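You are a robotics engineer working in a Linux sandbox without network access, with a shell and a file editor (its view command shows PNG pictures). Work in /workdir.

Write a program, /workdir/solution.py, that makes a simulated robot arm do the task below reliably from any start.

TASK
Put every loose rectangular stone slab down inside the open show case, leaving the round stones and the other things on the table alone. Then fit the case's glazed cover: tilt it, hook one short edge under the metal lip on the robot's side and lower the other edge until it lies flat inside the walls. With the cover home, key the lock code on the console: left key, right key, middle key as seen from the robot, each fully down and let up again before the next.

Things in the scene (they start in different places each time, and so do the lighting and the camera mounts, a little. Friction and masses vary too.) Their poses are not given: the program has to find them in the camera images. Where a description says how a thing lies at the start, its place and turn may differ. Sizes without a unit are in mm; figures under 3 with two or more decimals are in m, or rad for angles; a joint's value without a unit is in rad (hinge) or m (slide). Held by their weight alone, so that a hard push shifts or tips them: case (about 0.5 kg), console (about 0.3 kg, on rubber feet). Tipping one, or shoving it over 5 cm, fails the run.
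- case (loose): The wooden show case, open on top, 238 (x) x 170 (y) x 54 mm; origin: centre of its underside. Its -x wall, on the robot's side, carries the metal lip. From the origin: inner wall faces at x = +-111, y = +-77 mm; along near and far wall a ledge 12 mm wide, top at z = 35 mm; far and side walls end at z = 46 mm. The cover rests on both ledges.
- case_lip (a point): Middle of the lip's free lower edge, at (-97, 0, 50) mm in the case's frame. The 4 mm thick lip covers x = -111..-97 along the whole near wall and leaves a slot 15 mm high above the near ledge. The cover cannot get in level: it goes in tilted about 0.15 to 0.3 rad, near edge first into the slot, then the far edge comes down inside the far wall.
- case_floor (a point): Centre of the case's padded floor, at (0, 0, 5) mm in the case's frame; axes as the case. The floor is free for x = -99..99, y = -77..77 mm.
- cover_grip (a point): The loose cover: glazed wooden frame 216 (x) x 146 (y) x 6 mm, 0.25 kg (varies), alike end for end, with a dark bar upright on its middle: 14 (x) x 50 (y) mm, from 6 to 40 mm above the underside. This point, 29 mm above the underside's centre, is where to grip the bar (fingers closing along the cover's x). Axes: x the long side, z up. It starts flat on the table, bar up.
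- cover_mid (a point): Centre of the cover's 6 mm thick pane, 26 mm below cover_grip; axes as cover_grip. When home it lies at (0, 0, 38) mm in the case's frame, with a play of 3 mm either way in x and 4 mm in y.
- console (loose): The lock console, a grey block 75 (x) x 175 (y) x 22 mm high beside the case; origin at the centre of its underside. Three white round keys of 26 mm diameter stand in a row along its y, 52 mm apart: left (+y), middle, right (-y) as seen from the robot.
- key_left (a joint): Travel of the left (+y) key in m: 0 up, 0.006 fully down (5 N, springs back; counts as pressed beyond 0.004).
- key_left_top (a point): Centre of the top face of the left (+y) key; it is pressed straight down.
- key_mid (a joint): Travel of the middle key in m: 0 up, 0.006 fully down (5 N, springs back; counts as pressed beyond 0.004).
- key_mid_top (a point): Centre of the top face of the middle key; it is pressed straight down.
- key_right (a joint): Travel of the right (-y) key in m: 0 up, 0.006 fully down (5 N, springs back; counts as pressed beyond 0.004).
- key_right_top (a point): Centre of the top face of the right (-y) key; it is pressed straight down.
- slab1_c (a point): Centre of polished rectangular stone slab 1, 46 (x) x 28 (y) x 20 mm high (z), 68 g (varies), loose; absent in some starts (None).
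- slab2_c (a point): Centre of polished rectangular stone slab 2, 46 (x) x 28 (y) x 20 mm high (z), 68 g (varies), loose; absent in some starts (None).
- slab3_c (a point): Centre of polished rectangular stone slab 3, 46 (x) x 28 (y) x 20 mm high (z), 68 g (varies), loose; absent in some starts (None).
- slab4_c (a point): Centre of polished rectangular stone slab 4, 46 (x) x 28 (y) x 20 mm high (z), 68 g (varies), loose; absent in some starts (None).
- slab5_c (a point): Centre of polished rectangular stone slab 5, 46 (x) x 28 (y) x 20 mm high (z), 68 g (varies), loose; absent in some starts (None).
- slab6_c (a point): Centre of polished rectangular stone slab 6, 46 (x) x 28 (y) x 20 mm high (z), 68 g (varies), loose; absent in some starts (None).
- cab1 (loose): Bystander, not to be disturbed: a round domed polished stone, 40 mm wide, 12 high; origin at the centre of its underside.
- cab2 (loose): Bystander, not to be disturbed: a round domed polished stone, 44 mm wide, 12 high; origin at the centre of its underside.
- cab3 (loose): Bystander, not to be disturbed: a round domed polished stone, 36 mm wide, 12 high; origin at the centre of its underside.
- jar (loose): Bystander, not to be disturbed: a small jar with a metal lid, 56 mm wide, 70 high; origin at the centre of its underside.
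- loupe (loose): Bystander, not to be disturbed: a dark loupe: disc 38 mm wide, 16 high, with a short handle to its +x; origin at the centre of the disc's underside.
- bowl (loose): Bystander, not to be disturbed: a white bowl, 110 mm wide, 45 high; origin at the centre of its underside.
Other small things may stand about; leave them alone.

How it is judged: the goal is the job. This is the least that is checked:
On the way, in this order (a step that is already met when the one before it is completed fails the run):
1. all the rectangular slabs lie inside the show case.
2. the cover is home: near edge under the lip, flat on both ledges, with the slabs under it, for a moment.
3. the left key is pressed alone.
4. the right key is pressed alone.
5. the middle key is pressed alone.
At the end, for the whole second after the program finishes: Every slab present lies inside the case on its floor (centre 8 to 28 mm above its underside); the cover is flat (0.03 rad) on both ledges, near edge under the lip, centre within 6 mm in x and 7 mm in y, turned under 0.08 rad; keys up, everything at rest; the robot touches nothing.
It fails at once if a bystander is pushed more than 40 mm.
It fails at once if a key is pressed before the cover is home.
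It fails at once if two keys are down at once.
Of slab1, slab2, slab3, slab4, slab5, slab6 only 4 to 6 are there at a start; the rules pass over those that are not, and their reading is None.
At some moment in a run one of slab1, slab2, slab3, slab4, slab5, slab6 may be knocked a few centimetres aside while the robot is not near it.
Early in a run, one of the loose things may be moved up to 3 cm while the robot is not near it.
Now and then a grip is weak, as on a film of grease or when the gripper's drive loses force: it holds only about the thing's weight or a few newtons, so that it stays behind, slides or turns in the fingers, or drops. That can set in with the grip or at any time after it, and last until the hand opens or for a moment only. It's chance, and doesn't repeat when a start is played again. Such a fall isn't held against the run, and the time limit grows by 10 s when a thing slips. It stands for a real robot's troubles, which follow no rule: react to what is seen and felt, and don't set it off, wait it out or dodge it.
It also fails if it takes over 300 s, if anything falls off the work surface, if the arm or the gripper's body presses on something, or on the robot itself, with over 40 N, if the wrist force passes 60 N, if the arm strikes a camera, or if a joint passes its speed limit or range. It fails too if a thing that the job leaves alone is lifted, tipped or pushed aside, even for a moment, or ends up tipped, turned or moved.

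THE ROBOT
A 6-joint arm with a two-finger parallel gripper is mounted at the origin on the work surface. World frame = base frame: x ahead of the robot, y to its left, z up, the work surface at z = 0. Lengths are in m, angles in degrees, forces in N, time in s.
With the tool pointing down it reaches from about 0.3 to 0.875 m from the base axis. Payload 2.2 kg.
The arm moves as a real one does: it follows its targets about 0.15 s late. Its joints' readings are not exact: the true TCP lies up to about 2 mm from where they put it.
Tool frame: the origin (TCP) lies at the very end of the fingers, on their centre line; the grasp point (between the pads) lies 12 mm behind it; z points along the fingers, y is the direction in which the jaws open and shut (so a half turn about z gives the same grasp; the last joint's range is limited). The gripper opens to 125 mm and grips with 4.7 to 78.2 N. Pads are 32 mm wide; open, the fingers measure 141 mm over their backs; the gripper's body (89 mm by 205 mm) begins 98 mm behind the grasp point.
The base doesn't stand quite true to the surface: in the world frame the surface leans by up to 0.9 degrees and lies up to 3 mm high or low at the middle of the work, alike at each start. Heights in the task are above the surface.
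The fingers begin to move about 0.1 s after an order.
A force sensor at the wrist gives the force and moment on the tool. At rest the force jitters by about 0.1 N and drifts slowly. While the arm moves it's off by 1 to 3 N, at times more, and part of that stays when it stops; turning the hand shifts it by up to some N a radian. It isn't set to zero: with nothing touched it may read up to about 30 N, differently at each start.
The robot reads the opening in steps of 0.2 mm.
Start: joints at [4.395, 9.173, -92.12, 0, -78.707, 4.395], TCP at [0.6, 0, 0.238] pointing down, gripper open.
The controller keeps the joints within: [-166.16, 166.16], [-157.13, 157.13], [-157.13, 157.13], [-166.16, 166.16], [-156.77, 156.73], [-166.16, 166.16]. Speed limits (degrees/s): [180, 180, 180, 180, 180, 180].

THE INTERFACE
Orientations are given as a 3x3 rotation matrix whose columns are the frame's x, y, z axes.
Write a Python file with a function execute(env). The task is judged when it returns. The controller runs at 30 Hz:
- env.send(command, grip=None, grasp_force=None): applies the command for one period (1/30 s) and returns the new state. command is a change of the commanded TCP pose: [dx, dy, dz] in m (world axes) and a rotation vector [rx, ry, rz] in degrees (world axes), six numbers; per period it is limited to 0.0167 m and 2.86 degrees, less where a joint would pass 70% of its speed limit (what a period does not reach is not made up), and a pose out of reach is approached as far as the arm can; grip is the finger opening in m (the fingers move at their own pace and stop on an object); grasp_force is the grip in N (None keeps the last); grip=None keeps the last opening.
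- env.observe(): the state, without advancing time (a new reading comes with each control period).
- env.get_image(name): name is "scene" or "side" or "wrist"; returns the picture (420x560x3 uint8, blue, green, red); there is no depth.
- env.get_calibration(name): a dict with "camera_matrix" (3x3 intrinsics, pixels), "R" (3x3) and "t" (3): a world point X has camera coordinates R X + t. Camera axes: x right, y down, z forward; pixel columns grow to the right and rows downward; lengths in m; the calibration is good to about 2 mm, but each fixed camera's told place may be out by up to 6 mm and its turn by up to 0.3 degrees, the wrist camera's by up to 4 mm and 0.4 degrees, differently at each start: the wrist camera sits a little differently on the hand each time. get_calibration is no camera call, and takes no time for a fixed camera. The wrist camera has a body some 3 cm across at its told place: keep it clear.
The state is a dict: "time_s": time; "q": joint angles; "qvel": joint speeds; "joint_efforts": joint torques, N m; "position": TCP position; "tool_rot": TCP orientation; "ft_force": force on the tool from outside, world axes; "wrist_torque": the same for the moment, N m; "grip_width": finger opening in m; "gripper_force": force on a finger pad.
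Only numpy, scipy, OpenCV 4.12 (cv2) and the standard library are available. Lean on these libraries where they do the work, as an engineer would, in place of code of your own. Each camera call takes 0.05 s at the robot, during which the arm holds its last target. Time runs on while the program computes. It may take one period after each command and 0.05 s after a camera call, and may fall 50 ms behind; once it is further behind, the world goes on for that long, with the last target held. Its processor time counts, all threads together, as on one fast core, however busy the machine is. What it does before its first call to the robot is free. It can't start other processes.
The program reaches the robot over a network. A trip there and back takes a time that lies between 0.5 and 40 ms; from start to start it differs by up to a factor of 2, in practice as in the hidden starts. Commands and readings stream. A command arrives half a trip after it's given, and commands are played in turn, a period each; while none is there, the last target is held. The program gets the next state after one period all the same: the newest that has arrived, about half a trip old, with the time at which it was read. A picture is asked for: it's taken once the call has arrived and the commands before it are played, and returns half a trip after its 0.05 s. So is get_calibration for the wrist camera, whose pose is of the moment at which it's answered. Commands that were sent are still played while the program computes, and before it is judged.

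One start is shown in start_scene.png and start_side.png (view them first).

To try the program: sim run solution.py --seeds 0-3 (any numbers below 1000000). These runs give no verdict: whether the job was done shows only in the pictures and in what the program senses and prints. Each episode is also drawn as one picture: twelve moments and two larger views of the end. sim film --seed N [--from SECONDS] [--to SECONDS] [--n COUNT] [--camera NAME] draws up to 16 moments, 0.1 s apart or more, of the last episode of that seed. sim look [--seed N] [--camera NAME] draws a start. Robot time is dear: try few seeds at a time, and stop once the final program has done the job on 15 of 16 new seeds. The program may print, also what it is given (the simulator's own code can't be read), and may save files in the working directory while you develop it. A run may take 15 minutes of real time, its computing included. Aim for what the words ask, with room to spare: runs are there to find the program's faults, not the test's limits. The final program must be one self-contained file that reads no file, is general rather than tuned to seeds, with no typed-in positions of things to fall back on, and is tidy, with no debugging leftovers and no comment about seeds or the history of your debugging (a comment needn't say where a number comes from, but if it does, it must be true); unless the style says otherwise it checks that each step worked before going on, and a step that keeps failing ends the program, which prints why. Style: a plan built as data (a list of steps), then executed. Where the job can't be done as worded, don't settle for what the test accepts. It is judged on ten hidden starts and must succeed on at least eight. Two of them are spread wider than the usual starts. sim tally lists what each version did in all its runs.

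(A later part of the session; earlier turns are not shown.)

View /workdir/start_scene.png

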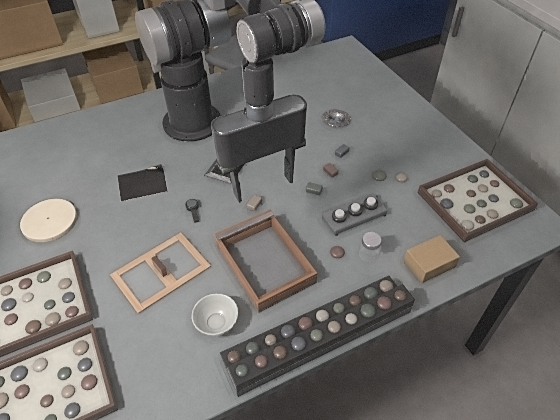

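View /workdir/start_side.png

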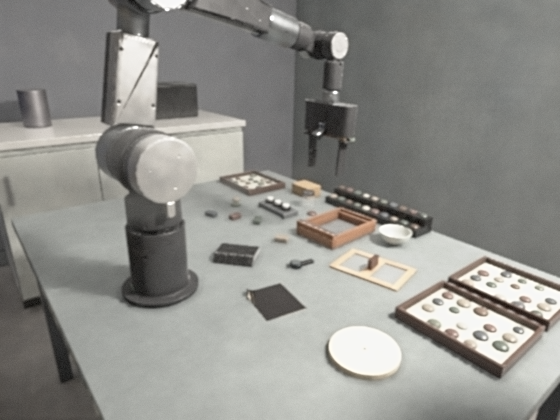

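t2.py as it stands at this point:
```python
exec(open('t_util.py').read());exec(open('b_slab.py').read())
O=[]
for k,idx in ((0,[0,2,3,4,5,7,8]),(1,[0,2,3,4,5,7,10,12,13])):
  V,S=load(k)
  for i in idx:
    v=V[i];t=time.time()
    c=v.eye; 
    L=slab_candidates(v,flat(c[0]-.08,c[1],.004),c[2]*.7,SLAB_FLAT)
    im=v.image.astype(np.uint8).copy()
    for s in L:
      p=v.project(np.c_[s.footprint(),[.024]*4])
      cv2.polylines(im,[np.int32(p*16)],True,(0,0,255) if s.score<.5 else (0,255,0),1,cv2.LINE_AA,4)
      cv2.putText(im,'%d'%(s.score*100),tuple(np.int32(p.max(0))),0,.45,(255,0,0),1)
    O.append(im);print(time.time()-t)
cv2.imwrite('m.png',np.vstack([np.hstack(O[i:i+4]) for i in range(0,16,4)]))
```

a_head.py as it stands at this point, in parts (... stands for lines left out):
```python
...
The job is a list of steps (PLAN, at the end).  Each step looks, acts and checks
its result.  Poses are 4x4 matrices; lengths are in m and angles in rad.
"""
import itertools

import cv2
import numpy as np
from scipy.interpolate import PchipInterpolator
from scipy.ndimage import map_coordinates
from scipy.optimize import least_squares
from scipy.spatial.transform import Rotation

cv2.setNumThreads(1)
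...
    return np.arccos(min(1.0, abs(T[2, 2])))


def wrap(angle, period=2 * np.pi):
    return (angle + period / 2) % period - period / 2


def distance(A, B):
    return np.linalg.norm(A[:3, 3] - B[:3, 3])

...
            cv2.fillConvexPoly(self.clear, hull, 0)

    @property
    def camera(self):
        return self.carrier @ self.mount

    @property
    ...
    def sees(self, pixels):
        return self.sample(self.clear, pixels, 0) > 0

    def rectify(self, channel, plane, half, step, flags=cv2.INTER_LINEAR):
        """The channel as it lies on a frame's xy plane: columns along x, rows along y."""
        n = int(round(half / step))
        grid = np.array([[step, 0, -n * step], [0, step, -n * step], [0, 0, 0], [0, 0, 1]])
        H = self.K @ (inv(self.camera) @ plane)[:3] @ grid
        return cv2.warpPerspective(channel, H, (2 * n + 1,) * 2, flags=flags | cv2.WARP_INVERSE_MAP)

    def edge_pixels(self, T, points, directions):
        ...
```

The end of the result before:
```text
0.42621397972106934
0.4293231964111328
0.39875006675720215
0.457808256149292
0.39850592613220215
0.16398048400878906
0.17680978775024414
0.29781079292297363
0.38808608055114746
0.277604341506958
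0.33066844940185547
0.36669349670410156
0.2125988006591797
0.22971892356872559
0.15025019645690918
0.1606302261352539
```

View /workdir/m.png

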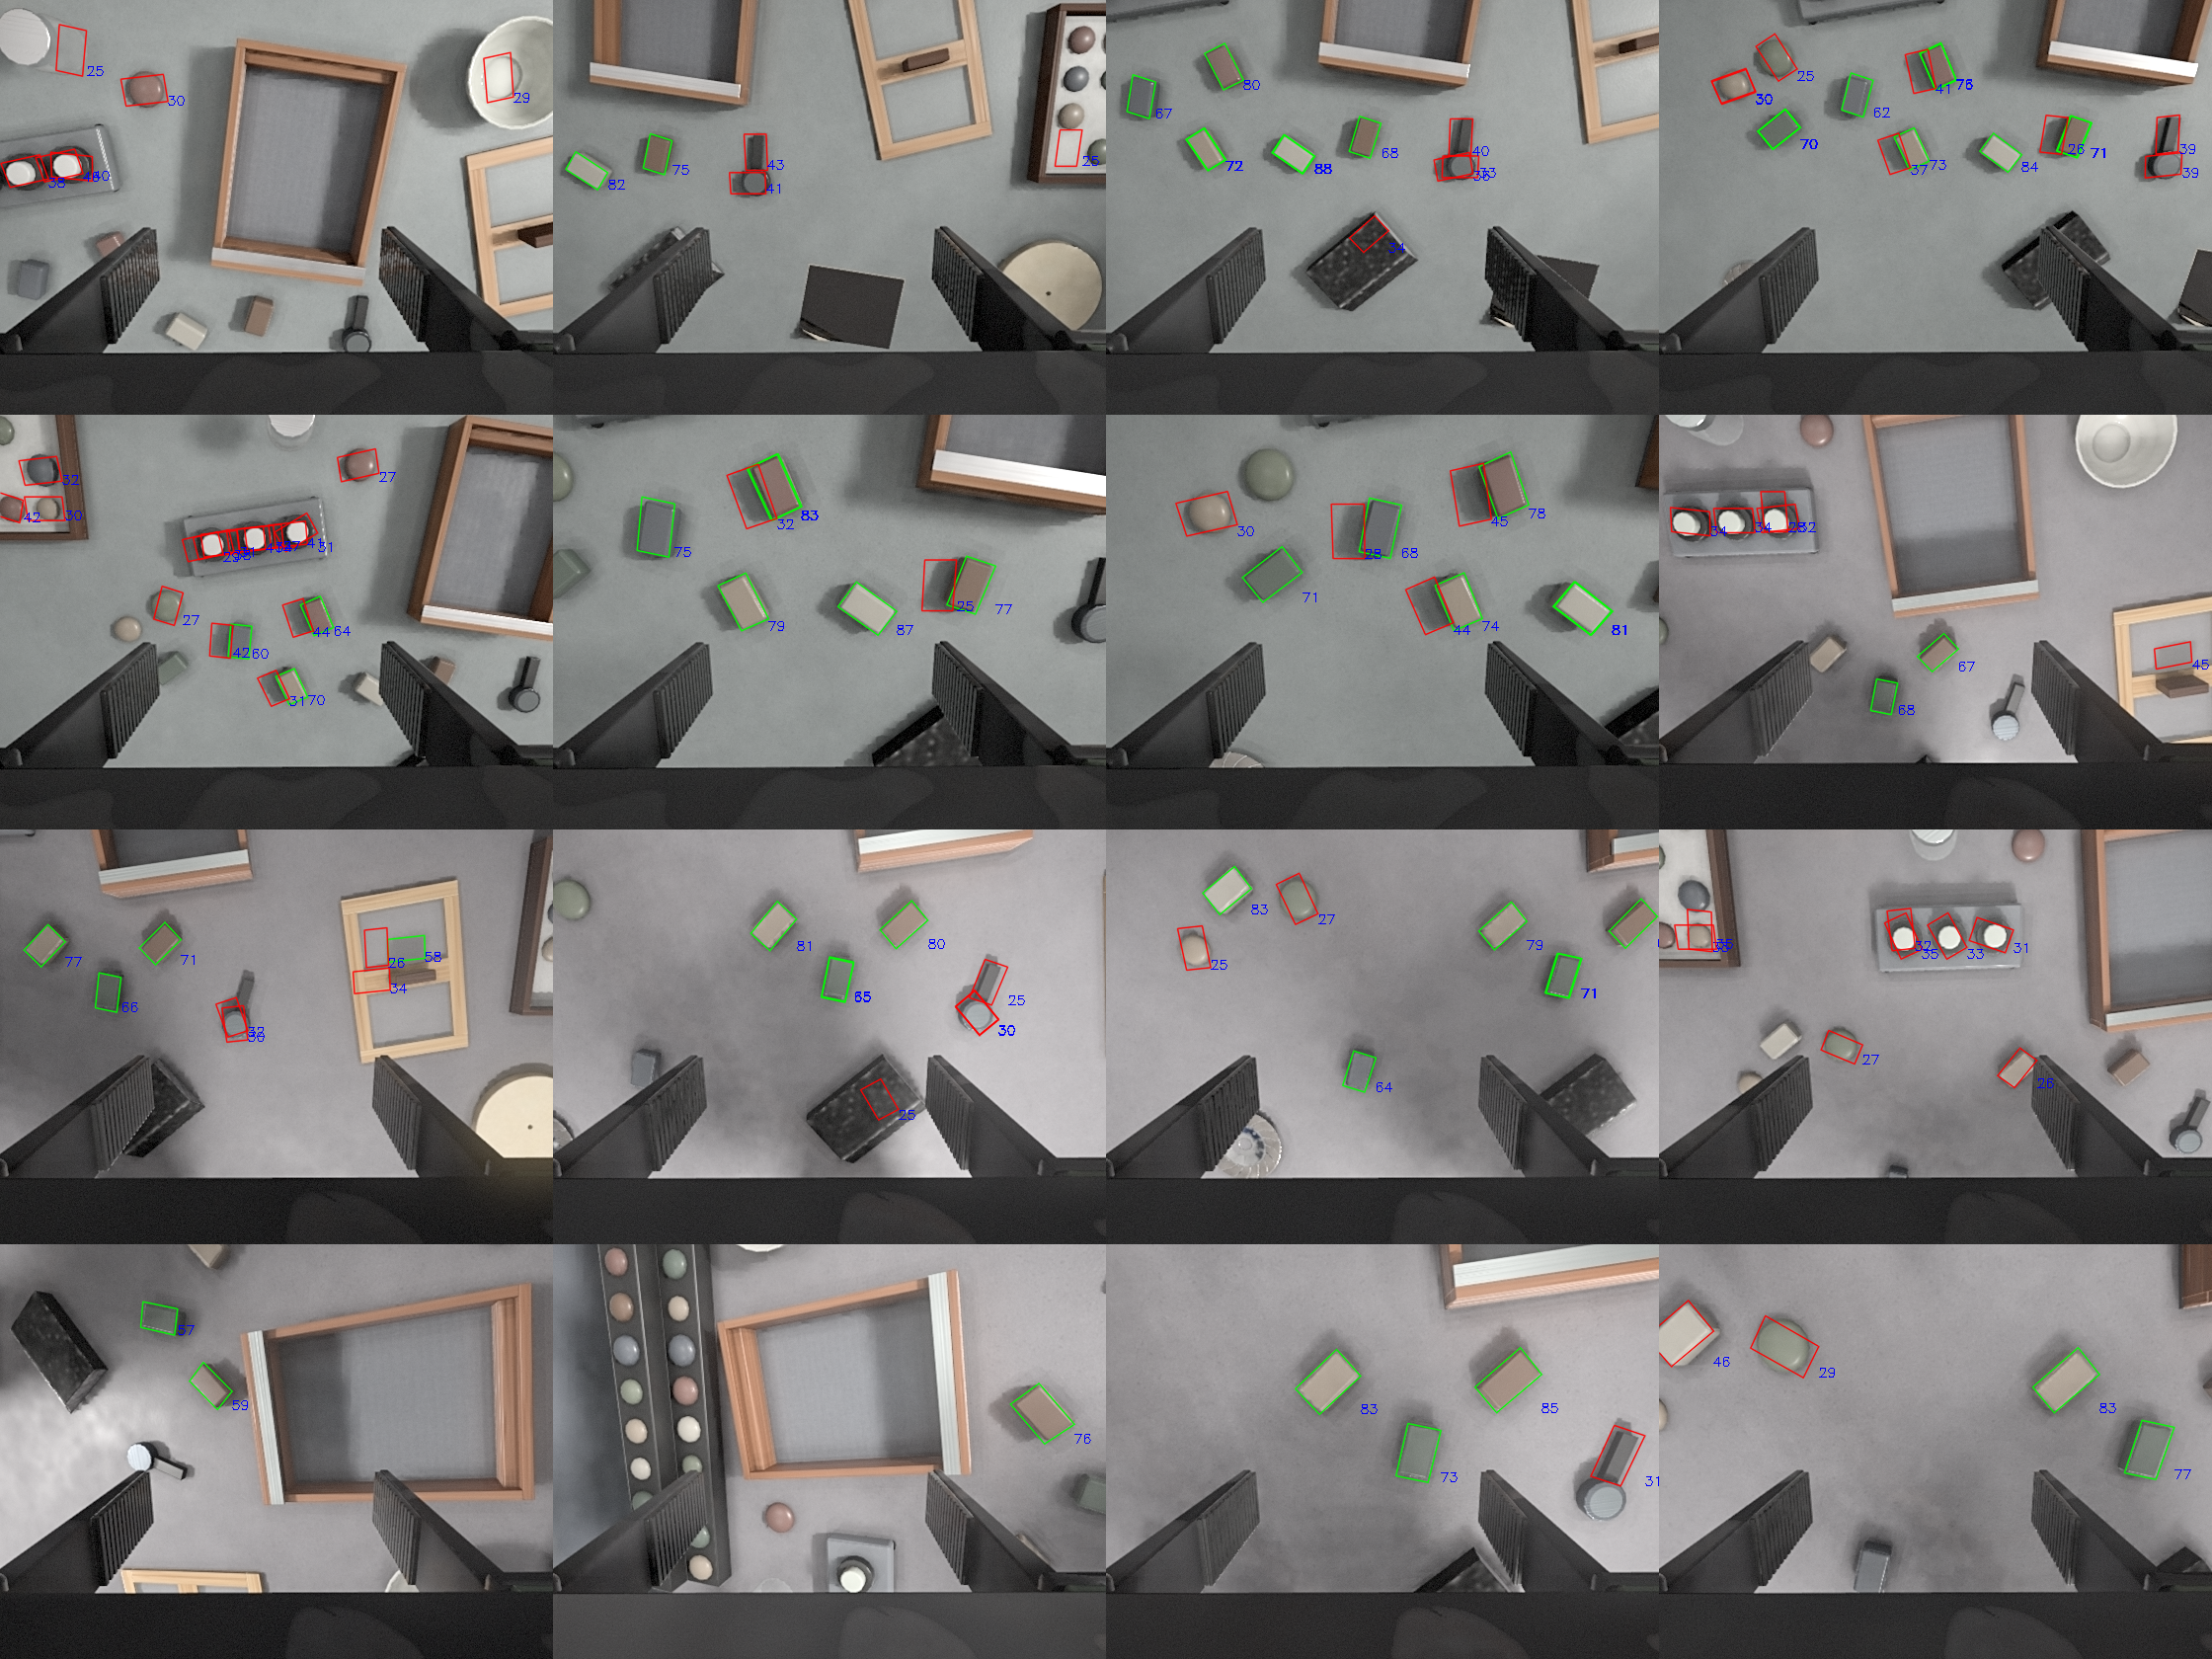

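```bash
cd /workdir; cat > b_slab.py <<'E'


# A slab's size along x, y and z for each face it can rest on.
LYING, ON_SIDE, ON_END = (tuple(s) for s in np.array([(46, 28, 20), (46, 20, 28), (28, 20, 46)]) * MM)
BEVEL = 0.8 * MM
GRID = 1.25 * MM                       # pixel size of the rectified pictures
KEY_PITCH, KEY_RADIUS = 52 * MM, 13 * MM


@dataclass(eq=False)
class Slab:
    T: np.ndarray                      # centre of the underside
    size: tuple = LYING
    score: float = 0.0
    fell: bool = False                 # it may have tumbled since it was last seen

    @property
    def outline(self):
        return rectangle(self.T, *self.size[:2])


def rectangle(T, length, width):
    signs = np.array([(-1, -1, 0), (1, -1, 0), (1, 1, 0), (-1, 1, 0)])
    return np.float32(apply(T, signs * (length / 2, width / 2, 0))[:, :2])


def depth_inside(outline, xy):
    """Distance of a point from an outline, positive inside."""
    return cv2.pointPolygonTest(outline, (float(xy[0]), float(xy[1])), True)


def gap(a, b):
    """Distance between two outlines, negative where they overlap."""
    def rim(outline):
        return np.linspace(outline, np.roll(outline, 1, 0), 4, endpoint=False).reshape(-1, 2)
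    return -max(*(depth_inside(a, p) for p in rim(b)), *(depth_inside(b, p) for p in rim(a)))


def edge_field(views, plane, half):
    """Edges on a plane, as cos and sin of twice their normal's angle, faded where weak.

    The views are averaged, so only edges at the plane's height add up.
    """
    field, weights = 0.0, 1e-6
    n = int(round(half / GRID))
    y, x = np.mgrid[-n:n + 1, -n:n + 1].astype(np.float32) * GRID
    for view in views:
        picture = view.rectify(view.tones, plane, half, GRID)
        gx, gy = (cv2.Sobel(picture, cv2.CV_32F, *d, scale=1 / 8) for d in ((1, 0), (0, 1)))
        xx, yy, xy = (np.einsum("ijk,ijk->ij", a, b) for a, b in ((gx, gx), (gy, gy), (gx, gy)))
        ex, ey, ez = np.float32(apply(inv(plane), view.eye))
        steepness = ez ** 2 / ((x - ex) ** 2 + (y - ey) ** 2 + ez ** 2)
        weight = cv2.erode(view.rectify(view.clear, plane, half, GRID), None) * steepness ** 6
        field = field + np.array([xx - yy, 2 * xy]) * (weight / (xx + yy + 0.015 ** 2))
        weights = weights + weight
    return np.float32(field / weights)


def peaks(score, threshold):
    """(x, y, row, column) of a rectified score map's local maxima."""
    top = (score == cv2.dilate(score, np.ones((9, 9), np.uint8))) & (score > threshold)
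    middle = len(score) // 2
    return [((c - middle) * GRID, (r - middle) * GRID, r, c) for r, c in zip(*np.nonzero(top))]


def find_slabs(views, support, half, threshold, size=LYING):
    """Slabs on a support plane, found by the outline of their top face; best first."""
    cos2, sin2 = edge_field(views, support @ flat(0, 0, size[2] - BEVEL), half)
    n = len(cos2)
    best, best_yaw = np.zeros((2, n, n), np.float32)
    a, b = (int(round((s / 2 - BEVEL) / GRID)) for s in size[:2])
    for degrees in range(0, 90, 5):
        turn, angle = cv2.getRotationMatrix2D((n // 2, n // 2), degrees, 1), math.radians(degrees)
        across = cv2.warpAffine(cos2 * math.cos(2 * angle) + sin2 * math.sin(2 * angle), turn, (n, n))
        for yaw, u, v in ((angle, a, b), (angle + np.pi / 2, b, a)):
            upright = cv2.dilate(cv2.blur(across, (1, 2 * v - 3)), np.ones((1, 3), np.uint8))
            level = cv2.dilate(cv2.blur(-across, (2 * u - 3, 1)), np.ones((3, 1), np.uint8))
            sides = np.array([np.roll(upright, u, 1), np.roll(upright, -u, 1),
                              np.roll(level, v, 0), np.roll(level, -v, 0)])
            clutter = cv2.blur(np.abs(across), (2 * u - 7, 2 * v - 7))
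            score = cv2.blur((sides.mean(0) + sides.min(0) - clutter) / 2, (3, 3))
            score = cv2.warpAffine(score, turn, (n, n), flags=cv2.INTER_LINEAR | cv2.WARP_INVERSE_MAP)
            best_yaw[score > best] = yaw
            best = np.maximum(best, score)
    return distinct([Slab(support @ flat(x, y, 0, best_yaw[r, c]), size, float(best[r, c]))
                     for x, y, r, c in peaks(best, threshold)])


def distinct(slabs):
    """Best first, without matches that overlap a better one or are its shadow."""
    kept = []
    for slab in sorted(slabs, key=lambda s: -s.score):
        if all(gap(slab.outline, k.outline) > (3 * MM if slab.score < 0.75 * k.score else -4 * MM) for k in kept):
            kept.append(slab)
    return kept


def find_round_things(views, table, half):
    """Outlines around the round stones and the loupe's disc."""
    cos2, sin2 = edge_field(views, table @ flat(0, 0, 8 * MM), half)
    y, x = np.mgrid[-22:23, -22:23] * GRID
    angle, score = 2 * np.arctan2(y, x), 0.0
    for radius in (18 * MM, 20 * MM, 22 * MM):
        ring = np.exp(-((np.hypot(x, y) - radius) / GRID) ** 2)
        ring /= ring.sum()
        score = np.maximum(score, cv2.filter2D(cos2, -1, ring * np.cos(angle)) + cv2.filter2D(sin2, -1, ring * np.sin(angle)))
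    around = np.linspace(0, 2 * np.pi, 8, endpoint=False)
    circle = 24 * MM * np.c_[np.cos(around), np.sin(around)]
    return [np.float32(apply(table, (x, y, 0))[:2] + circle) for x, y, _, _ in peaks(score, 0.55)]


def find_console(views, table):
    """Coarse pose of the middle key's top, by matching three white discs in dark collars."""
    step, found = 2 * MM, []
    y, x = np.mgrid[-40:41, -40:41] * step
    for view in views:
        plane = flat(*view.eye[:2], table[2, 3] + 40 * MM)
        picture = view.rectify(view.image.min(2), plane, 0.26, step)
        for yaw in np.radians(range(-60, 61, 6)):
            keys = apply(flat(0, 0, 0, yaw), [(0, i * KEY_PITCH, 0) for i in (-1, 0, 1)])
            radius = np.min([np.hypot(x - k[0], y - k[1]) for k in keys], 0)
            template = np.float32(np.select([radius < KEY_RADIUS, radius < 20 * MM], [1.0, -0.7]))
            match = cv2.matchTemplate(picture, template, cv2.TM_CCOEFF_NORMED)
            _, score, _, at = cv2.minMaxLoc(match)
            found.append((score, plane @ flat(*(np.array(at) - len(match) // 2) * step, 0, yaw)))
    score, T = max(found, key=lambda f: f[0])
    if score < 0.45:
        raise StepFailed("the console is not in sight")
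    return T


def fit_console(view, console):
    """Refine the pose of the middle key's top, height included, on the three white discs."""
    keys = np.array([(0, i * KEY_PITCH, 0) for i in (-1, 0, 1)])
    white, centres = view.image.min(2), []
    for pixel in view.project(apply(console, keys)):
        near = cv2.circle(np.zeros(white.shape, np.uint8), np.int32(pixel).tolist(), 26, 1, -1) > 0
        dark, bright = np.percentile(white[near], (10, 85))
        _, _, stats, centroids = cv2.connectedComponentsWithStats(np.uint8(near & (white > 0.25 * dark + 0.75 * bright)))
        centres.append(centroids[1 + stats[1:, cv2.CC_STAT_AREA].argmax()])
    fit = least_squares(lambda x: (view.project(apply(console @ flat(*x), keys)) - centres).ravel(), np.zeros(4))
    if np.abs(fit.fun).max() > 2 or abs(fit.x[2]) > 20 * MM:
        raise StepFailed("the keys do not show as a row of three")
    return console @ flat(*fit.x)
E
cat > c_job.py <<'E'


# --------------------------------------------------------------------- arm

PERIOD = 1 / 30
FAST, CARRY, NEAR, SLOW, CREEP = 0.35, 0.22, 0.12, 0.025, 0.012    # m/s
TURN_RATE = np.radians(68)
BUMP = 25.0                            # N: more than this stops any move


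class Dropped(StepFailed):
    """The fingers have closed on nothing."""


def hand(x, y, z, yaw=0.0):
    """A tool pose pointing straight down."""
    return flat(x, y, z, yaw) @ DOWN


def wrist_angle(T):
    """Roughly the last joint's angle for a tool pose."""
    return np.arctan2(T[1, 3], T[0, 3]) + 0.08 - yaw_of(T)


def handier(T, yaw):
    """Of a tool pose and its half turn, the one within the wrist's range and nearer to a yaw."""
    return min((T, T @ HALF_TURN), key=lambda P: abs(yaw_of(P) - yaw) + 10 * (abs(wrist_angle(P)) > 2.65))


class Arm:
    """Smooth, force-guarded moves, the gripper and the cameras."""

    def __init__(self, env):
        self.env = env
        self.state = env.observe()
        self.recent = deque([self.state], maxlen=4)
        self.target = self.pose
        self.held_width = None
        mounts = []
        for _ in range(4):
            self.wait(3)
            calibration = env.get_calibration("wrist")
            mounts.append(inv(self.pose) @ camera_pose(calibration))
        self.K, self.mount = calibration["camera_matrix"], mean_pose(mounts)

    @staticmethod
    def _pose(state):
        T = np.eye(4)
        T[:3, :3], T[:3, 3] = state["tool_rot"], state["position"]
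        return T

    @property
    def pose(self):
        return self._pose(self.state)

    @property
    def force(self):
        return np.mean([s["ft_force"] for s in list(self.recent)[-2:]], 0)

    @property
    def width(self):
        return self.state["grip_width"]

    def _send(self, T, **gripper):
        turn = Rotation.from_matrix(T[:3, :3] @ self.target[:3, :3].T).as_rotvec(degrees=True)
        self.state = self.env.send([*(T[:3, 3] - self.target[:3, 3]), *turn], **gripper)
        self.target = T
        self.recent.append(self.state)

    def wait(self, periods):
        for _ in range(periods):
            self._send(self.target)

    def settle(self):
        self.wait(7)
        for _ in range(15):
            if np.ptp([s["position"] for s in self.recent], axis=0).max() < 0.25 * MM:
                break
            self.wait(1)

    def _path(self, waypoints, speed):
        """Poses, one per period, along straight lines with the corners and ends smoothed."""
        knots = np.array([[*T[:3, 3], *Rotation.from_matrix((T @ DOWN)[:3, :3]).as_euler("ZYX")]
                          for T in (self.target, *waypoints)])
        legs = np.diff(knots, axis=0)
        spans = np.maximum(np.linalg.norm(legs[:, :3], axis=1) / speed, np.linalg.norm(legs[:, 3:], axis=1) / TURN_RATE)
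        times = np.r_[0, np.cumsum(spans + 1e-6)]
        windows = (7, 5) if speed > SLOW else (3,)
        margin = sum(w // 2 for w in windows) * PERIOD
        path = make_interp_spline(times, knots, k=1)(
            np.clip(np.arange(-margin, times[-1] + margin + PERIOD, PERIOD), 0, times[-1]))
        for window in windows:
            path = uniform_filter1d(path, window, axis=0, mode="nearest")
        return [pose(p[:3], Rotation.from_euler("ZYX", p[3:]).as_rotvec()) @ DOWN for p in path[1:]]

    def _back_off(self):
        """Take the command back to where the hand is, which ends any push."""
        here = self.pose
        while distance(self.target, here) > 0.015:
            self._send(shift(self.target, *(here - self.target)[:3, 3] * 0.015 / distance(self.target, here)))
        self._send(shift(self.target, *(here - self.target)[:3, 3]))
        self.settle()

    def feel(self, *waypoints, speed=SLOW, limit=BUMP, linger=6):
        """Move until the force has changed by the limit; returns whether it did."""
        before = self.force
        path = self._path(waypoints, speed)
        for T in path + path[-1:] * linger:
            self._send(T)
            if np.linalg.norm(self.force - before) > limit:
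                self._back_off()
                return True
            if self.held_width and self.width < self.held_width - 6 * MM:
                self.held_width = None
                raise Dropped("it slipped out of the fingers")
        return False

    def move(self, *waypoints, speed=FAST, limit=BUMP, linger=0):
        if self.feel(*waypoints, speed=speed, limit=limit, linger=linger):
            raise StepFailed("the hand met something on its way")

    def arrive(self, *waypoints, speed=FAST):
        """Move through free air, come to rest and make up for what the controller left out."""
        for _ in range(3):
            self.move(*waypoints, speed=speed)
            self.settle()
            miss = inv(self.target) @ self.pose
            if np.linalg.norm(miss[:3, 3]) < 1.5 * MM and Rotation.from_matrix(miss[:3, :3]).magnitude() < 0.008:
                return
            self.target, waypoints = self.steady_pose(), waypoints[-1:]
        raise StepFailed("the arm does not reach its target")

    def rise(self, z, speed=NEAR):
        if self.target[2, 3] < z:
            self.move(shift(self.target, z=z - self.target[2, 3]), speed=speed)

    def steady_pose(self):
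        return mean_pose([self._pose(s) for s in list(self.recent)[-2:]])

    def set_fingers(self, width, force=30.0):
        self.held_width = None
        self._send(self.target, grip=width, grasp_force=force)

    def await_fingers(self):
        self.wait(6)
        for _ in range(40):
            if np.ptp([s["grip_width"] for s in self.recent]) < 0.5 * MM:
                break
            self.wait(1)

    def grasp(self, narrowest, widest, force):
        self.set_fingers(0.0, force)
        self.await_fingers()
        if not narrowest < self.width < widest:
            raise StepFailed(f"the fingers closed to {self.width / MM:.0f} mm")
        self.held_width = narrowest

    def release(self, by):
        self.set_fingers(self.width + by)
        self.await_fingers()

    def look(self):
        return View(self.env.get_image("wrist"), self.K, self.mount, self.steady_pose(), self.width)

    def look_from_afar(self):
        calibration = self.env.get_calibration("scene")
        return View(self.env.get_image("scene"), calibration["camera_matrix"], camera_pose(calibration))


# --------------------------------------------------------------------- job

# Where the hand stands to survey the part of the table within reach.
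STATIONS = [(0.54, -0.24), (0.40, -0.16), (0.38, 0.06), (0.38, 0.29), (0.54, 0.25)]
SURVEY_HEIGHT, LOOK_HEIGHT, CARRY_HEIGHT = 0.26, 0.11, 0.08
SURE, LIKELY, FAINT = 0.52, 0.42, 0.33             # slab match scores

FLOOR, LEDGE, LIP_TOP = 5 * MM, 35 * MM, 54 * MM   # heights in the case
PLACES = [(x * MM, y * MM) for x in (58, 0, -58) for y in (-32, 32)]    # far ones first
FINGER_WIDTH, FINGER_THICKNESS = 32 * MM, 12 * MM

COVER_GRIP = flat(0, 0, 17 * MM, np.pi / 2) @ DOWN  # tool pose in the cover's frame
HOOK_TILT = 0.19
LEVEL = (0.03, 0.03, 1 * MM, 0.002, 0.002, 0.2)    # spread for a fit of a thing that only slides


def cover_in_case(x, z, tilt):
    """The cover's pose in the case with its near lower edge at x, z (mm) and its far end raised."""
    return pose((x * MM, 0, z * MM), (0, -tilt, 0)) @ flat(108 * MM, 0, 0)


def fingers_outline(T, opening):
    return [rectangle(T @ flat(0, side * (opening + FINGER_THICKNESS) / 2, 0), FINGER_WIDTH, FINGER_THICKNESS)
            for side in (-1, 1)]


def clearance(outlines, obstacles, enough):
    near = [(a, b) for a in outlines for b in obstacles
            if (a.min(0) < b.max(0) + enough).all() and (b.min(0) < a.max(0) + enough).all()]
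    return min([enough] + [gap(a, b) for a, b in near])


class Job:
    """What is known about the table, and the steps of the plan."""

    def __init__(self, env):
        self.arm = Arm(env)
        self.table = np.eye(4)
        self.case = self.cover = self.console = None
        self.first_views, self.round_things = [], []
        self.loose, self.stowed, self.slab_count = [], [], 0

    # ---- looking

    def on_table(self, x, y):
        """A frame on the table's surface under a point."""
        u, v, _ = apply(inv(self.table), (x, y, self.table[2, 3]))
        return self.table @ flat(u, v, 0, -yaw_of(self.table))

    def look_at(self, T, height, yaw=0.0, aside=0.0):
        """A view with the camera above a point, or that far ahead of it."""
        self.arm.rise(self.table[2, 3] + CARRY_HEIGHT)
        self.arm.set_fingers(0.0)
        spot = hand(*T[:2, 3], self.table[2, 3] + height, yaw)
        self.arm.arrive(spot @ flat(aside - self.arm.mount[0, 3], 0, 0))
        return self.arm.look()

    def track_case(self, view):
        """Update the case's pose, searching for it if it has been moved."""
        T, agreement = fit_wood([view], CASE, self.case, spread=LEVEL, reaches=(6, 3, 2))
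        if agreement < 0.8:
            yaws = yaw_of(self.case) + np.radians(range(-20, 21, 4))
            guess = search_wood(view, CASE, self.case[2, 3], (self.case, 0.06), yaws)[0]
            guess = self.on_table(*guess[:2, 3]) @ flat(0, 0, 0, yaw_of(guess))
            T, agreement = max((T, agreement), fit_wood([view], CASE, guess, spread=LEVEL), key=lambda f: f[1])
        if agreement < 0.6:
            raise StepFailed("the case is not to be made out")
        self.case = T

    def in_case(self, slab):
        return depth_inside(rectangle(self.case, 0.222, 0.154), slab.T[:2, 3]) > 0

    def on_open_table(self, slab):
        """Within reach, and not part of the case, the cover or the console."""
        taken = [rectangle(self.case, 0.238, 0.170), rectangle(self.cover, 0.216, 0.146),
                 rectangle(self.console, 0.075, 0.175)]
        return 0.27 < np.hypot(*slab.T[:2, 3]) < 0.86 and all(depth_inside(o, slab.T[:2, 3]) < 0 for o in taken)

    def tour(self, stations):
        self.arm.rise(self.table[2, 3] + CARRY_HEIGHT)
        self.arm.set_fingers(0.0)
        views = []
        for x, y in stations:
            self.arm.arrive(hand(x, y, SURVEY_HEIGHT))
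            views.append(self.arm.look())
        return views

    def slabs_on_table(self, views):
        return [s for s in find_slabs(views, self.on_table(0.5, 0.05), 0.46, LIKELY) if self.on_open_table(s)]

    def slabs_in_case(self, views):
        """The slabs that lie on the floor, low enough for the cover."""
        floor = self.case @ flat(0, 0, FLOOR)
        found = [s for size, threshold in ((LYING, FAINT), (ON_SIDE, SURE))
                 for s in find_slabs(views, floor, 0.12, threshold, size)]
        room = rectangle(self.case, 0.198, 0.154)
        found = [s for s in found if min(depth_inside(room, p) for p in s.outline) > -3 * MM]
        return [s for s in distinct(found) if s.score > SURE or any(distance(s.T, k.T) < 6 * MM for k in self.stowed)]

    def inspect_case(self):
        view = self.look_at(self.case, 0.14, yaw_of(self.case), aside=0.02)
        self.track_case(view)
        self.stowed = self.slabs_in_case([view])

    # ---- steps: getting to know the table

    def find_case(self):
        """Find the case, and calibrate the wrist camera and the table's plane on it."""
        arm = self.arm
        arm.set_fingers(0.0)
        arm.arrive(hand(*STATIONS[2], SURVEY_HEIGHT))
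        afar = arm.look_from_afar()
        case = search_wood(afar, CASE, 0.0, (flat(0.6, 0, 0), 0.3), np.radians(range(-50, 51, 5)))[0]
        self.cover = search_wood(afar, COVER, 0.0, (flat(0.55, 0, 0), 0.48), np.radians(range(-90, 90, 6)), [(CASE, case)])[0]
        views = []
        for yaw, lean in ((1.35, -0.3), (0.0, 0.0), (-1.35, -0.3)):
            arm.arrive(hand(*case[:2, 3], 0.19, yaw) @ flat(-0.05, 0, 0) @ pose(rotvec=(lean * np.sign(yaw) * (-1) ** (yaw < 0), 0, 0)))
            views.append(arm.look())
            if len(views) == 1:
                case = search_wood(views[0], CASE, 0.0, (case, 0.06), yaw_of(case) + np.radians(range(-12, 13, 3)))[0]
                case = fit_wood(views, CASE, case)[0]
        case, mount = refine_mount(views, case)
        for view in views:
            view.mount = mount
        if fit_wood(views, CASE, case, reaches=(2,))[1] < 0.8 or tilt_of(case) > 0.03:
            raise StepFailed("the views of the case do not agree")
        self.case, self.table, arm.mount = case, case, mount
        self.first_views = views[1:2]

    def survey(self):
        views = self.first_views[:1] + self.tour(STATIONS)
        self.first_views = views
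        self.console = find_console(views, self.table)
        self.round_things = find_round_things(views, self.on_table(0.5, 0.05), 0.46)
        self.loose = sorted(self.slabs_on_table(views), key=lambda s: distance(s.T, self.case))
        self.slab_count = min(6, sum(s.score > SURE for s in self.loose))
        if not self.loose:
            raise StepFailed("no slabs are in sight")

    # ---- steps: the slabs

    def stow(self, slab):
        """Put one slab on the case's floor; one that is not found is left to check_slabs."""
        if self.relocate(slab) and not (self.in_case(slab) and self.lies_low(slab)):
            before = len(self.stowed)
            try:
                self.put_down(slab, self.pick_up(slab))
            except StepFailed:
                slab.T, slab.fell = self.on_table(*self.arm.pose[:2, 3]), True
                self.arm.release(10 * MM)
                raise
            self.inspect_case()
            if len(self.stowed) <= before:
                slab.fell = True
                raise StepFailed("the slab is not seen lying in the case")
        elif self.in_case(slab):
            self.stowed.append(slab)
            self.inspect_case()
        self.loose.remove(slab)

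    def lies_low(self, slab):
        return slab.size != ON_END and slab.score > SURE and slab.T[2, 3] < self.case[2, 3] + 3 * FLOOR

    def relocate(self, slab):
        """Look at a slab closely, as it may have been knocked or dropped; returns whether it is there."""
        others = [s for s in self.loose + self.stowed if s is not slab]

        def unclaimed(found):
            return [s for s in found if all(distance(s.T, k.T) > 10 * MM for k in others)]

        views = [self.look_at(slab.T, 0.16 if slab.fell else LOOK_HEIGHT)]
        ground = self.on_table(*slab.T[:2, 3])
        found = []
        if not slab.fell:
            found = unclaimed(s for s in find_slabs(views, ground, 0.1, SURE) if self.on_open_table(s))
            found.sort(key=lambda s: distance(s.T, slab.T))
        if not found:
            views.append(self.look_at(shift(slab.T, y=0.07), 0.16, aside=0.04))
            found = unclaimed(self.strays(views, ground, 0.15))
        if found:
            slab.T, slab.size, slab.score, slab.fell = found[0].T, found[0].size, found[0].score, False
        return bool(found)

    def strays(self, views, ground, half):
        """Slabs resting on any face, on the table, in the case or on its lip; best first."""
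        found = []
        for size in (LYING, ON_SIDE, ON_END):
            on_table = [s for s in find_slabs(views, ground, half, SURE, size) if self.on_open_table(s)]
            found += [s for s in on_table if size == LYING or not self.was_there(s)]
            if distance(ground, self.case) < half + 0.13:
                room, lip = rectangle(self.case, 0.198, 0.154), rectangle(self.case @ flat(-0.108, 0, 0), 0.022, 0.17)
                for height, region, threshold in ((FLOOR, room, LIKELY), (FLOOR + LYING[2], room, SURE), (LIP_TOP, lip, SURE)):
                    found += [s for s in find_slabs(views, self.case @ flat(0, 0, height), 0.16, threshold, size)
                              if depth_inside(region, s.T[:2, 3]) > (8 * MM if region is room else 0)]
        return distinct(found)

    def was_there(self, slab):
        """Whether the first survey shows the same outline: then it is some other thing."""
        return any(distance(s.T, slab.T) < 8 * MM for s in find_slabs(self.first_views, slab.T, 0.05, FAINT, slab.size))

    def obstacles(self, slab):
        walls = [rectangle(self.case @ flat(x * MM, y * MM, 0), length * MM, width * MM)
                 for x, y, length, width in ((-108, 0, 22, 170), (109, 0, 20, 170), (0, -81, 238, 8), (0, 81, 238, 8))]
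        slabs = [s.outline for s in self.loose + self.stowed if s is not slab]
        return walls + slabs + [rectangle(self.console, 0.075, 0.175)]

    def pick_up(self, slab):
        """Grip a slab where the fingers have room; returns the slab's pose in the hand."""
        arm, obstacles, options = self.arm, self.obstacles(slab), []
        for axis, offset, spare in itertools.product((1, 0), (0, -10 * MM, 10 * MM), (18 * MM, 8 * MM)):
            if slab.size == ON_END and axis == 1:
                continue
            T = slab.T @ flat(0, 0, slab.size[2] - 16 * MM, (1 - axis) * np.pi / 2) @ flat(offset, 0, 0)
            fingers = fingers_outline(T, slab.size[axis] + spare)
            room = min(clearance(fingers, obstacles, 3 * MM), clearance(fingers, self.round_things, 6 * MM) - 3 * MM)
            options.append((round(room, 4), T, slab.size[axis], spare))
        _, T, width, spare = max(options, key=lambda o: o[0])
        T = handier(hand(*T[:3, 3], yaw_of(T)), yaw_of(self.case))
        arm.set_fingers(width + spare)
        arm.arrive(shift(T, z=max(self.table[2, 3] + CARRY_HEIGHT - T[2, 3], 0.04)))
        arm.move(shift(T, z=22 * MM), speed=NEAR, linger=4)
        arm.move(T, speed=SLOW, limit=6, linger=3)
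        arm.grasp(17 * MM, 50 * MM, 30)
        in_hand = inv(T) @ slab.T
        arm.rise(max(self.table[2, 3] + CARRY_HEIGHT + slab.size[2] - LYING[2], T[2, 3] + 0.02))
        return in_hand

    def free_place(self, slab, in_hand):
        """Tool pose, in the case's frame, that sets a slab on free floor."""
        obstacles = self.obstacles(slab)
        grid = [(x * MM, y * MM, yaw) for yaw in (0, np.pi / 2) for x in range(70, -71, -10) for y in range(-40, 41, 10)]

        def tool(x, y, yaw):
            return hand(x, y, FLOOR + in_hand[2, 3], yaw) @ flat(-in_hand[0, 3], 0, 0)

        def room(place):
            T = self.case @ tool(*place)
            body = rectangle(T @ flat(in_hand[0, 3], 0, 0), LYING[0], self.arm.width)
            return round(clearance(fingers_outline(T, self.arm.width + 8 * MM) + [body], obstacles, 4 * MM), 4)

        usual = [(x, y, 0) for x, y in PLACES]
        place = next((p for p in usual if room(p) >= 4 * MM), None) or max(usual + grid, key=room)
        T = tool(*place)
        # Leaning beyond its balance, a slab held on end falls flat when it is let go.
        return T @ pose(rotvec=(0, -0.6, 0)) if slab.size == ON_END else T

    def route(self, slab, start, goal):
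        """A waypoint on a short way that keeps a carried slab from passing over other things."""
        keys = [apply(self.console, (0, i * KEY_PITCH, 0))[:2] for i in (-1, 0, 1)]
        things = [o.mean(0) for o in self.round_things] + [s.T[:2, 3] for s in self.loose if s is not slab]
        spots, radii = np.array(keys + things), np.array([0.08] * 3 + [0.05] * len(things))
        weights = np.array([100] * 3 + [10] * len(things))

        def cost(via):
            legs = [np.linspace(a, b, 15) for a, b in ((start, via), (via, goal))]
            return sum(np.linalg.norm(leg[-1] - leg[0])
                       * (1 + 10 * (weights * np.maximum(radii - cdist(leg, spots), 0)).sum(1).mean()) for leg in legs)

        vias = (start + goal) / 2 + np.mgrid[-3:4, -3:4].reshape(2, -1).T * 0.03
        return min((v for v in vias if np.hypot(*v) > 0.32), key=cost)

    def put_down(self, slab, in_hand):
        arm, height = self.arm, self.arm.target[2, 3]
        place = self.free_place(slab, in_hand)

        def above(T):
            return shift(T, z=height - T[2, 3])

        way = []
        if not self.in_case(slab):
            entry = self.case @ hand(-0.15, place[1, 3], 0, yaw_of(place))
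            via = self.route(slab, arm.target[:2, 3], entry[:2, 3])
            way = [hand(*via, height, (yaw_of(arm.target) + yaw_of(entry)) / 2), above(entry)]
        arm.arrive(*way, above(self.case @ place), speed=CARRY)
        self.track_case(arm.look())
        T = self.case @ place
        if distance(above(T), arm.target) > 2 * MM:
            arm.arrive(above(T), speed=NEAR)
        arm.move(shift(T, z=24 * MM), speed=NEAR, linger=5)
        arm.feel(shift(T, z=-(8 if slab.size == ON_END else 2) * MM), limit=3)
        arm.release(8 * MM)
        slab.T = T @ in_hand
        if slab.size == LYING:
            self.stowed.append(Slab(slab.T))

    def check_slabs(self):
        """Survey the table again, and stow whatever is still out."""
        views = self.tour(STATIONS[::-1])
        self.loose = self.slabs_on_table(views)
        self.inspect_case()
        if len(self.stowed) + len(self.loose) < max(self.slab_count, 4):
            strays = self.strays(views + [self.arm.look()], self.on_table(0.5, 0.05), 0.46)
            self.loose = [Slab(s.T, fell=True) for s in strays if all(distance(s.T, k.T) > 10 * MM for k in self.stowed)]
        for slab in list(self.loose):
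            self.stow(slab)
        if len(self.stowed) < max(self.slab_count, 4):
            raise StepFailed(f"only {len(self.stowed)} slabs are seen in the case")

    # ---- steps: the cover

    def fit_cover(self):
        """Bring the cover home from wherever it lies."""
        arm = self.arm
        self.locate_cover()
        if self.cover_is_home():
            return
        try:
            in_hand = self.lift_cover()
            self.hook_cover(in_hand)
        except Dropped:
            self.cover = arm.pose @ inv(COVER_GRIP)
            raise
        finally:
            self.let_go_of_cover()
        self.locate_cover()
        if not self.cover_is_home():
            raise StepFailed("the cover does not lie home")

    def locate_cover(self):
        """Measure the cover from above, searching for it if it is not where it was."""
        case = [(CASE, self.case)]
        for _ in range(4):
            grip = handier(self.cover @ COVER_GRIP, yaw_of(self.arm.target))
            view = self.look_at(self.cover, 0.17, yaw_of(grip), aside=-0.01)
            T, agreement = fit_wood([view], COVER, self.cover, case)
            if agreement < 0.85:
                guesses = [g for height in (0.0, 0.045) for g in search_wood(
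                    view, COVER, self.table[2, 3] + height, (self.cover, 0.12), np.radians(range(-90, 90, 6)), case, 2)]
                fits = [(T, agreement)] + [fit_wood([view], COVER, g, case) for g in guesses]
                T, agreement = max(fits, key=lambda f: f[1])
            if agreement < 0.6:
                self.arm.arrive(hand(*STATIONS[3], SURVEY_HEIGHT))
                T = search_wood(self.arm.look_from_afar(), COVER, self.table[2, 3], (flat(0.55, 0, 0), 0.48),
                                np.radians(range(-90, 90, 6)), case)[0]
            centred = np.linalg.norm((T - self.cover)[:2, 3]) < 0.04
            self.cover = T
            if agreement >= 0.6 and centred:
                return
        raise StepFailed("the cover is not to be made out")

    def cover_on_case(self):
        """The cover's pose in the case's frame, its -x end towards the lip."""
        T = inv(self.case) @ self.cover
        return T if T[0, 0] > 0 else T @ HALF_TURN

    def cover_is_home(self):
        T = self.cover_on_case()
        return bool((np.abs(T[:3, 3] - (0, 0, LEDGE)) < np.array([5, 6, 4]) * MM).all()
                    and tilt_of(T) < 0.03 and abs(yaw_of(T)) < 0.06)

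    def cover_is_hooked(self):
        """Whether part of the cover's near edge is under the lip."""
        edge = apply(self.cover_on_case(), [(-0.108, y, 0.003) for y in (-0.073, 0.073)])
        return any(-0.115 < x < -0.094 and abs(y) < 0.08 and 0.02 < z < 0.05 for x, y, z in edge)

    def lift_cover(self):
        """Grip the bar and lift the cover clear; returns its pose in the hand."""
        arm, hooked = self.arm, self.cover_is_hooked()
        self.cover = self.case @ self.cover_on_case()
        grip = handier(self.cover @ COVER_GRIP, yaw_of(arm.target))
        arm.set_fingers(44 * MM)
        arm.arrive(grip @ flat(0, 0, -0.06))
        arm.move(grip @ flat(0, 0, -0.027), speed=NEAR, linger=4)
        arm.move(grip, speed=SLOW, limit=6, linger=3)
        arm.grasp(11 * MM, 18 * MM, 60)
        in_hand = inv(grip) @ self.cover
        if hooked:
            edge = self.cover @ flat(-0.108, 0, 0)
            edge[2, 3] = max(edge[2, 3], self.case[2, 3] + LEDGE)
            raised = flat(*edge[:3, 3], yaw_of(edge)) @ cover_in_case(0, 1, HOOK_TILT) @ inv(in_hand)
            arm.move(raised, speed=SLOW)
            arm.move(shift(raised, *(self.case[:3, 0] * 25 * MM)), speed=SLOW)
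        arm.rise(self.case[2, 3] + 0.10)
        arm.settle()
        return self.cover_in_hand(in_hand)

    def cover_in_hand(self, expected):
        """Measure how the cover sits in the fingers; it may have slid or turned in them."""
        view = self.arm.look()
        spread = (2 * MM, 5 * MM, 5 * MM, 0.05, 0.01, 0.01)
        fits = []
        for slid in (0, 10 * MM, 20 * MM):
            guess = view.carrier @ expected @ flat(0, 0, -slid)
            fits.append(fit_wood([view], COVER, guess, [(CASE, self.case)], spread=spread))
            if fits[-1][1] > 0.8:
                break
        T, agreement = max(fits, key=lambda f: f[1])
        if agreement < 0.5:
            raise StepFailed("the cover is not seen in the hand")
        return inv(view.carrier) @ T

    def hook_cover(self, in_hand):
        """Tilt the cover, slide its near edge under the lip and lower the far edge."""
        arm = self.arm

        def tool(*place):
            return self.case @ cover_in_case(*place) @ inv(in_hand)

        def awkwardness(T):
            return abs(yaw_of(T) - yaw_of(arm.target)) + 10 * (abs(wrist_angle(T)) > 2.65)

        in_hand = min((in_hand, in_hand @ HALF_TURN), key=lambda h: awkwardness(self.case @ inv(h)))
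        arm.arrive(tool(-87, 68, HOOK_TILT), speed=CARRY)
        for height, speed in ((58, NEAR), (38, SLOW)):
            in_hand = self.cover_in_hand(in_hand)
            arm.move(tool(-87, height, HOOK_TILT), speed=speed, limit=10, linger=6)
        in_hand = self.cover_in_hand(in_hand)
        arm.move(tool(-87, 38, HOOK_TILT), tool(-108, 38, HOOK_TILT), speed=SLOW, limit=10, linger=3)
        arm.move(*(tool(-108, z, tilt) for z, tilt in ((37, 0.12), (36.5, 0.06), (36.5, 0.015))), speed=SLOW, limit=12)
        arm.feel(tool(-108, 32, 0), speed=CREEP, limit=4)
        self.cover = arm.target @ in_hand

    def let_go_of_cover(self):
        """Lower the cover onto what is under it if it is still held, and draw the fingers out."""
        arm = self.arm
        if arm.held_width and not self.cover_is_home():
            self.cover, arm.held_width = arm.pose @ inv(COVER_GRIP), None
            arm.feel(shift(arm.target, z=self.table[2, 3] + 0.015 - arm.target[2, 3]), limit=5)
        arm.release(26 * MM)
        arm.move(arm.target @ flat(0, 0, -0.04), speed=NEAR)

    # ---- steps: the keys

    def find_keys(self):
        view = self.look_at(self.console, LOOK_HEIGHT, yaw_of(self.console))
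        self.console = fit_console(view, find_console([view], self.table))

    def press(self, place):
        """Press the key that lies that many pitches to the left of the middle one."""
        arm = self.arm
        top = hand(*apply(self.console, (0, place * KEY_PITCH, 0)), yaw_of(self.console))
        arm.arrive(shift(top, z=20 * MM), speed=NEAR)
        arm.move(shift(top, z=5 * MM), speed=SLOW, limit=6, linger=6)
        unloaded = arm.force[2]
        bottomed = arm.feel(shift(top, z=-14 * MM), speed=CREEP, limit=9)
        depth = top[2, 3] - arm.pose[2, 3]
        arm.move(shift(top, z=20 * MM), speed=NEAR, limit=2 * BUMP)
        if not bottomed or depth < 2 * MM:
            raise StepFailed("the key did not go down")

    def withdraw(self):
        self.arm.rise(self.table[2, 3] + 0.15)
        self.arm.settle()


# -------------------------------------------------------------------- plan

Step = namedtuple("Step", "name action arguments tries")

OPENING = [Step("find the case", Job.find_case, (), 3),
           Step("survey the table", Job.survey, (), 2)]


def build_plan(slabs):
    return [*(Step(f"stow slab {i}", Job.stow, (slab,), 5) for i, slab in enumerate(slabs, 1)),
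            Step("check that every slab is in the case", Job.check_slabs, (), 3),
            Step("fit the cover", Job.fit_cover, (), 5),
            Step("find the keys", Job.find_keys, (), 3),
            Step("press the left key", Job.press, (1,), 2),
            Step("press the right key", Job.press, (-1,), 2),
            Step("press the middle key", Job.press, (0,), 2),
            Step("withdraw", Job.withdraw, (), 1)]


def run(job, plan):
    """Carry out the steps in turn; returns whether all of them worked."""
    for step in plan:
        for attempt in range(1, step.tries + 1):
            try:
                step.action(job, *step.arguments)
            except StepFailed as failure:
                print(f"{job.arm.state['time_s']:5.1f} s  {step.name}, try {attempt}: {failure}")
            else:
                print(f"{job.arm.state['time_s']:5.1f} s  {step.name}: done")
                break
        else:
            print(f"Stopped: could not {step.name}.")
            return False
    return True


def execute(env):
    job = Job(env)
    if run(job, OPENING) and run(job, build_plan(job.loose)):
        print("The job is done.")
E
python3 - <<'E'
s=open('a_head.py').read()
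s=s.replace("import itertools\n","import itertools\nimport math\nfrom collections import deque, namedtuple\nfrom dataclasses import dataclass\nfrom functools import cached_property\n")
s=s.replace("PchipInterpolator","make_interp_spline").replace("import map_coordinates","import map_coordinates, uniform_filter1d").replace("from scipy.spatial.transform","from scipy.spatial.distance import cdist\nfrom scipy.spatial.transform")
s=s.replace("    @property\n    def camera(self):",'''    @cached_property
    def tones(self):
        """Log brightness and two colour ratios, which shadows hardly change."""
        b, g, r = cv2.split(np.log(self.image + 12))
        colours = [cv2.GaussianBlur(c, (0, 0), 1.2) for c in (3 * (r - b), 2 * (2 * g - r - b))]
        return cv2.merge([cv2.GaussianBlur((b + g + r) / 3, (0, 0), 0.7), *colours])

    @property
    def camera(self):''')
s=s.replace("step, flags=cv2.INTER_LINEAR):","step):").replace("flags=flags |","flags=cv2.INTER_LINEAR |")
s=s.replace('''def wrap(angle, period=2 * np.pi):
    return (angle + period / 2) % period - period / 2


''','')
open('a_head.py','w').write(s)
s=open('c_job.py').read()
s=s.replace("((1.35, -0.3), (0.0, 0.0), (-1.35, -0.3))","((1.35, -0.3), (0.0, 0.0), (-1.35, 0.3))").replace("lean * np.sign(yaw) * (-1) ** (yaw < 0)","lean")
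open('c_job.py','w').write(s)
E
cat > t2.py <<'E'
exec(open('t_util.py').read());exec(open('b_slab.py').read())
for k,idx in ((0,[0,1,2,3,4,5]),(1,[0,1,2,3,4,5])):
  V,S=load(k)
  if k==1:
    C=flat(.67,-.027,.003,.13);T,M=refine_mount([V[i] for i in [0,6,7,8,9,10,11]],C)
    for v in V:v.mount=M
  W=[V[i] for i in idx];t=time.time()
  for s in find_slabs(W,flat(.5,.05,.004),.46,.28): print(p6(s.T),s.score)
  print(time.time()-t)
  print([o.mean(0) for o in find_round_things(W,flat(.5,.05,.004),.46)],time.time()-t)
  c=find_console(W,flat(0,0,.004));print(p6(c),time.time()-t, p6(fit_console(V[5],c)))
  for v in V[-2:]: print([(p6(s.T)[[0,1,5]],round(s.score,2)) for s in find_slabs([v],flat(.45,.2,.004),.2,.28)])
E
python3 t2.py
```

```text
[407.5  108.75   4.     0.     0.    55.  ] 0.812064528465271
[413.75 223.75   4.     0.     0.    25.  ] 0.7116696238517761
[513.75 190.     4.     0.     0.    25.  ] 0.6937264204025269
[430.   17.5   4.    0.    0.  165. ] 0.6644191145896912
[440.   391.25   4.     0.     0.   125.  ] 0.6616249680519104
[480.   293.75   4.     0.     0.   165.  ] 0.5920963883399963
[613.75 281.25   4.     0.     0.   100.  ] 0.3878037929534912
[621.25 228.75   4.     0.     0.    95.  ] 0.3756648004055023
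[606.25 325.     4.     0.     0.   100.  ] 0.3462994694709778
[ 713.75 -247.5     4.      0.      0.      0.  ] 0.34279555082321167
[ 391.25 -101.25    4.      0.      0.     90.  ] 0.3236202299594879
[ 430.  -107.5    4.     0.     0.     0. ] 0.3102169930934906
2.511695623397827
[array([ 0.7163, -0.25  ], dtype=float32), array([ 0.3887, -0.11  ], dtype=float32), array([0.43  , 0.0187], dtype=float32), array([0.4025, 0.1137], dtype=float32), array([0.7038, 0.1413], dtype=float32), array([0.5138, 0.19  ], dtype=float32), array([0.6225, 0.2225], dtype=float32), array([0.6112, 0.2725], dtype=float32), array([0.6087, 0.33  ], dtype=float32), array([0.5263, 0.3913], dtype=float32), array([0.4938, 0.4463], dtype=float32)] 4.338927745819092
[615.38 270.7   44.     0.     0.     6.  ] 4.750336170196533 [616.04 270.39  45.21   0.     0.     8.64]
[(array([408.75, 110.  ,  55.  ]), 0.85), (array([513.75, 190.  ,  20.  ]), 0.8), (array([415. , 222.5,  25. ]), 0.78), (array([430.  ,  18.75, 165.  ]), 0.74), (array([480. , 292.5, 165. ]), 0.72)]
[(array([407.5, 110. ,  55. ]), 0.79), (array([513.75, 191.25,  25.  ]), 0.75), (array([413.75, 223.75,  25.  ]), 0.72), (array([481.25, 293.75, 165.  ]), 0.64)]
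[521.25 441.25   4.     0.     0.   130.  ] 0.8191943168640137
[485. 135.   4.   0.   0. 135.] 0.7478525638580322
[486.25 -12.5    4.     0.     0.   135.  ] 0.6739985942840576
[427.5   61.25   4.     0.     0.   170.  ] 0.6060619354248047
[313.75 298.75   4.     0.     0.   165.  ] 0.6008507013320923
[ 483.75 -326.25    4.      0.      0.     95.  ] 0.34961193799972534
[ 438.75 -282.5     4.      0.      0.    100.  ] 0.3090530335903168
[652.5  281.25   4.     0.     0.    25.  ] 0.28086745738983154
1.5992672443389893
[array([ 0.7413, -0.215 ], dtype=float32), array([ 0.3775, -0.105 ], dtype=float32), array([0.7537, 0.1325], dtype=float32), array([0.6562, 0.1762], dtype=float32), array([0.6538, 0.2313], dtype=float32), array([0.6513, 0.2837], dtype=float32), array([0.5125, 0.3662], dtype=float32), array([0.4563, 0.4875], dtype=float32)] 2.966878890991211
[651.48 225.97  44.     0.     0.     0.  ] 3.406003713607788 [651.22 226.25  45.52   0.     0.     1.95]
[(array([485., 135., 135.]), 0.83), (array([427.5 ,  61.25, 165.  ]), 0.67)]
[(array([485. , 137.5, 135. ]), 0.82), (array([428.75,  63.75, 170.  ]), 0.72)]
```

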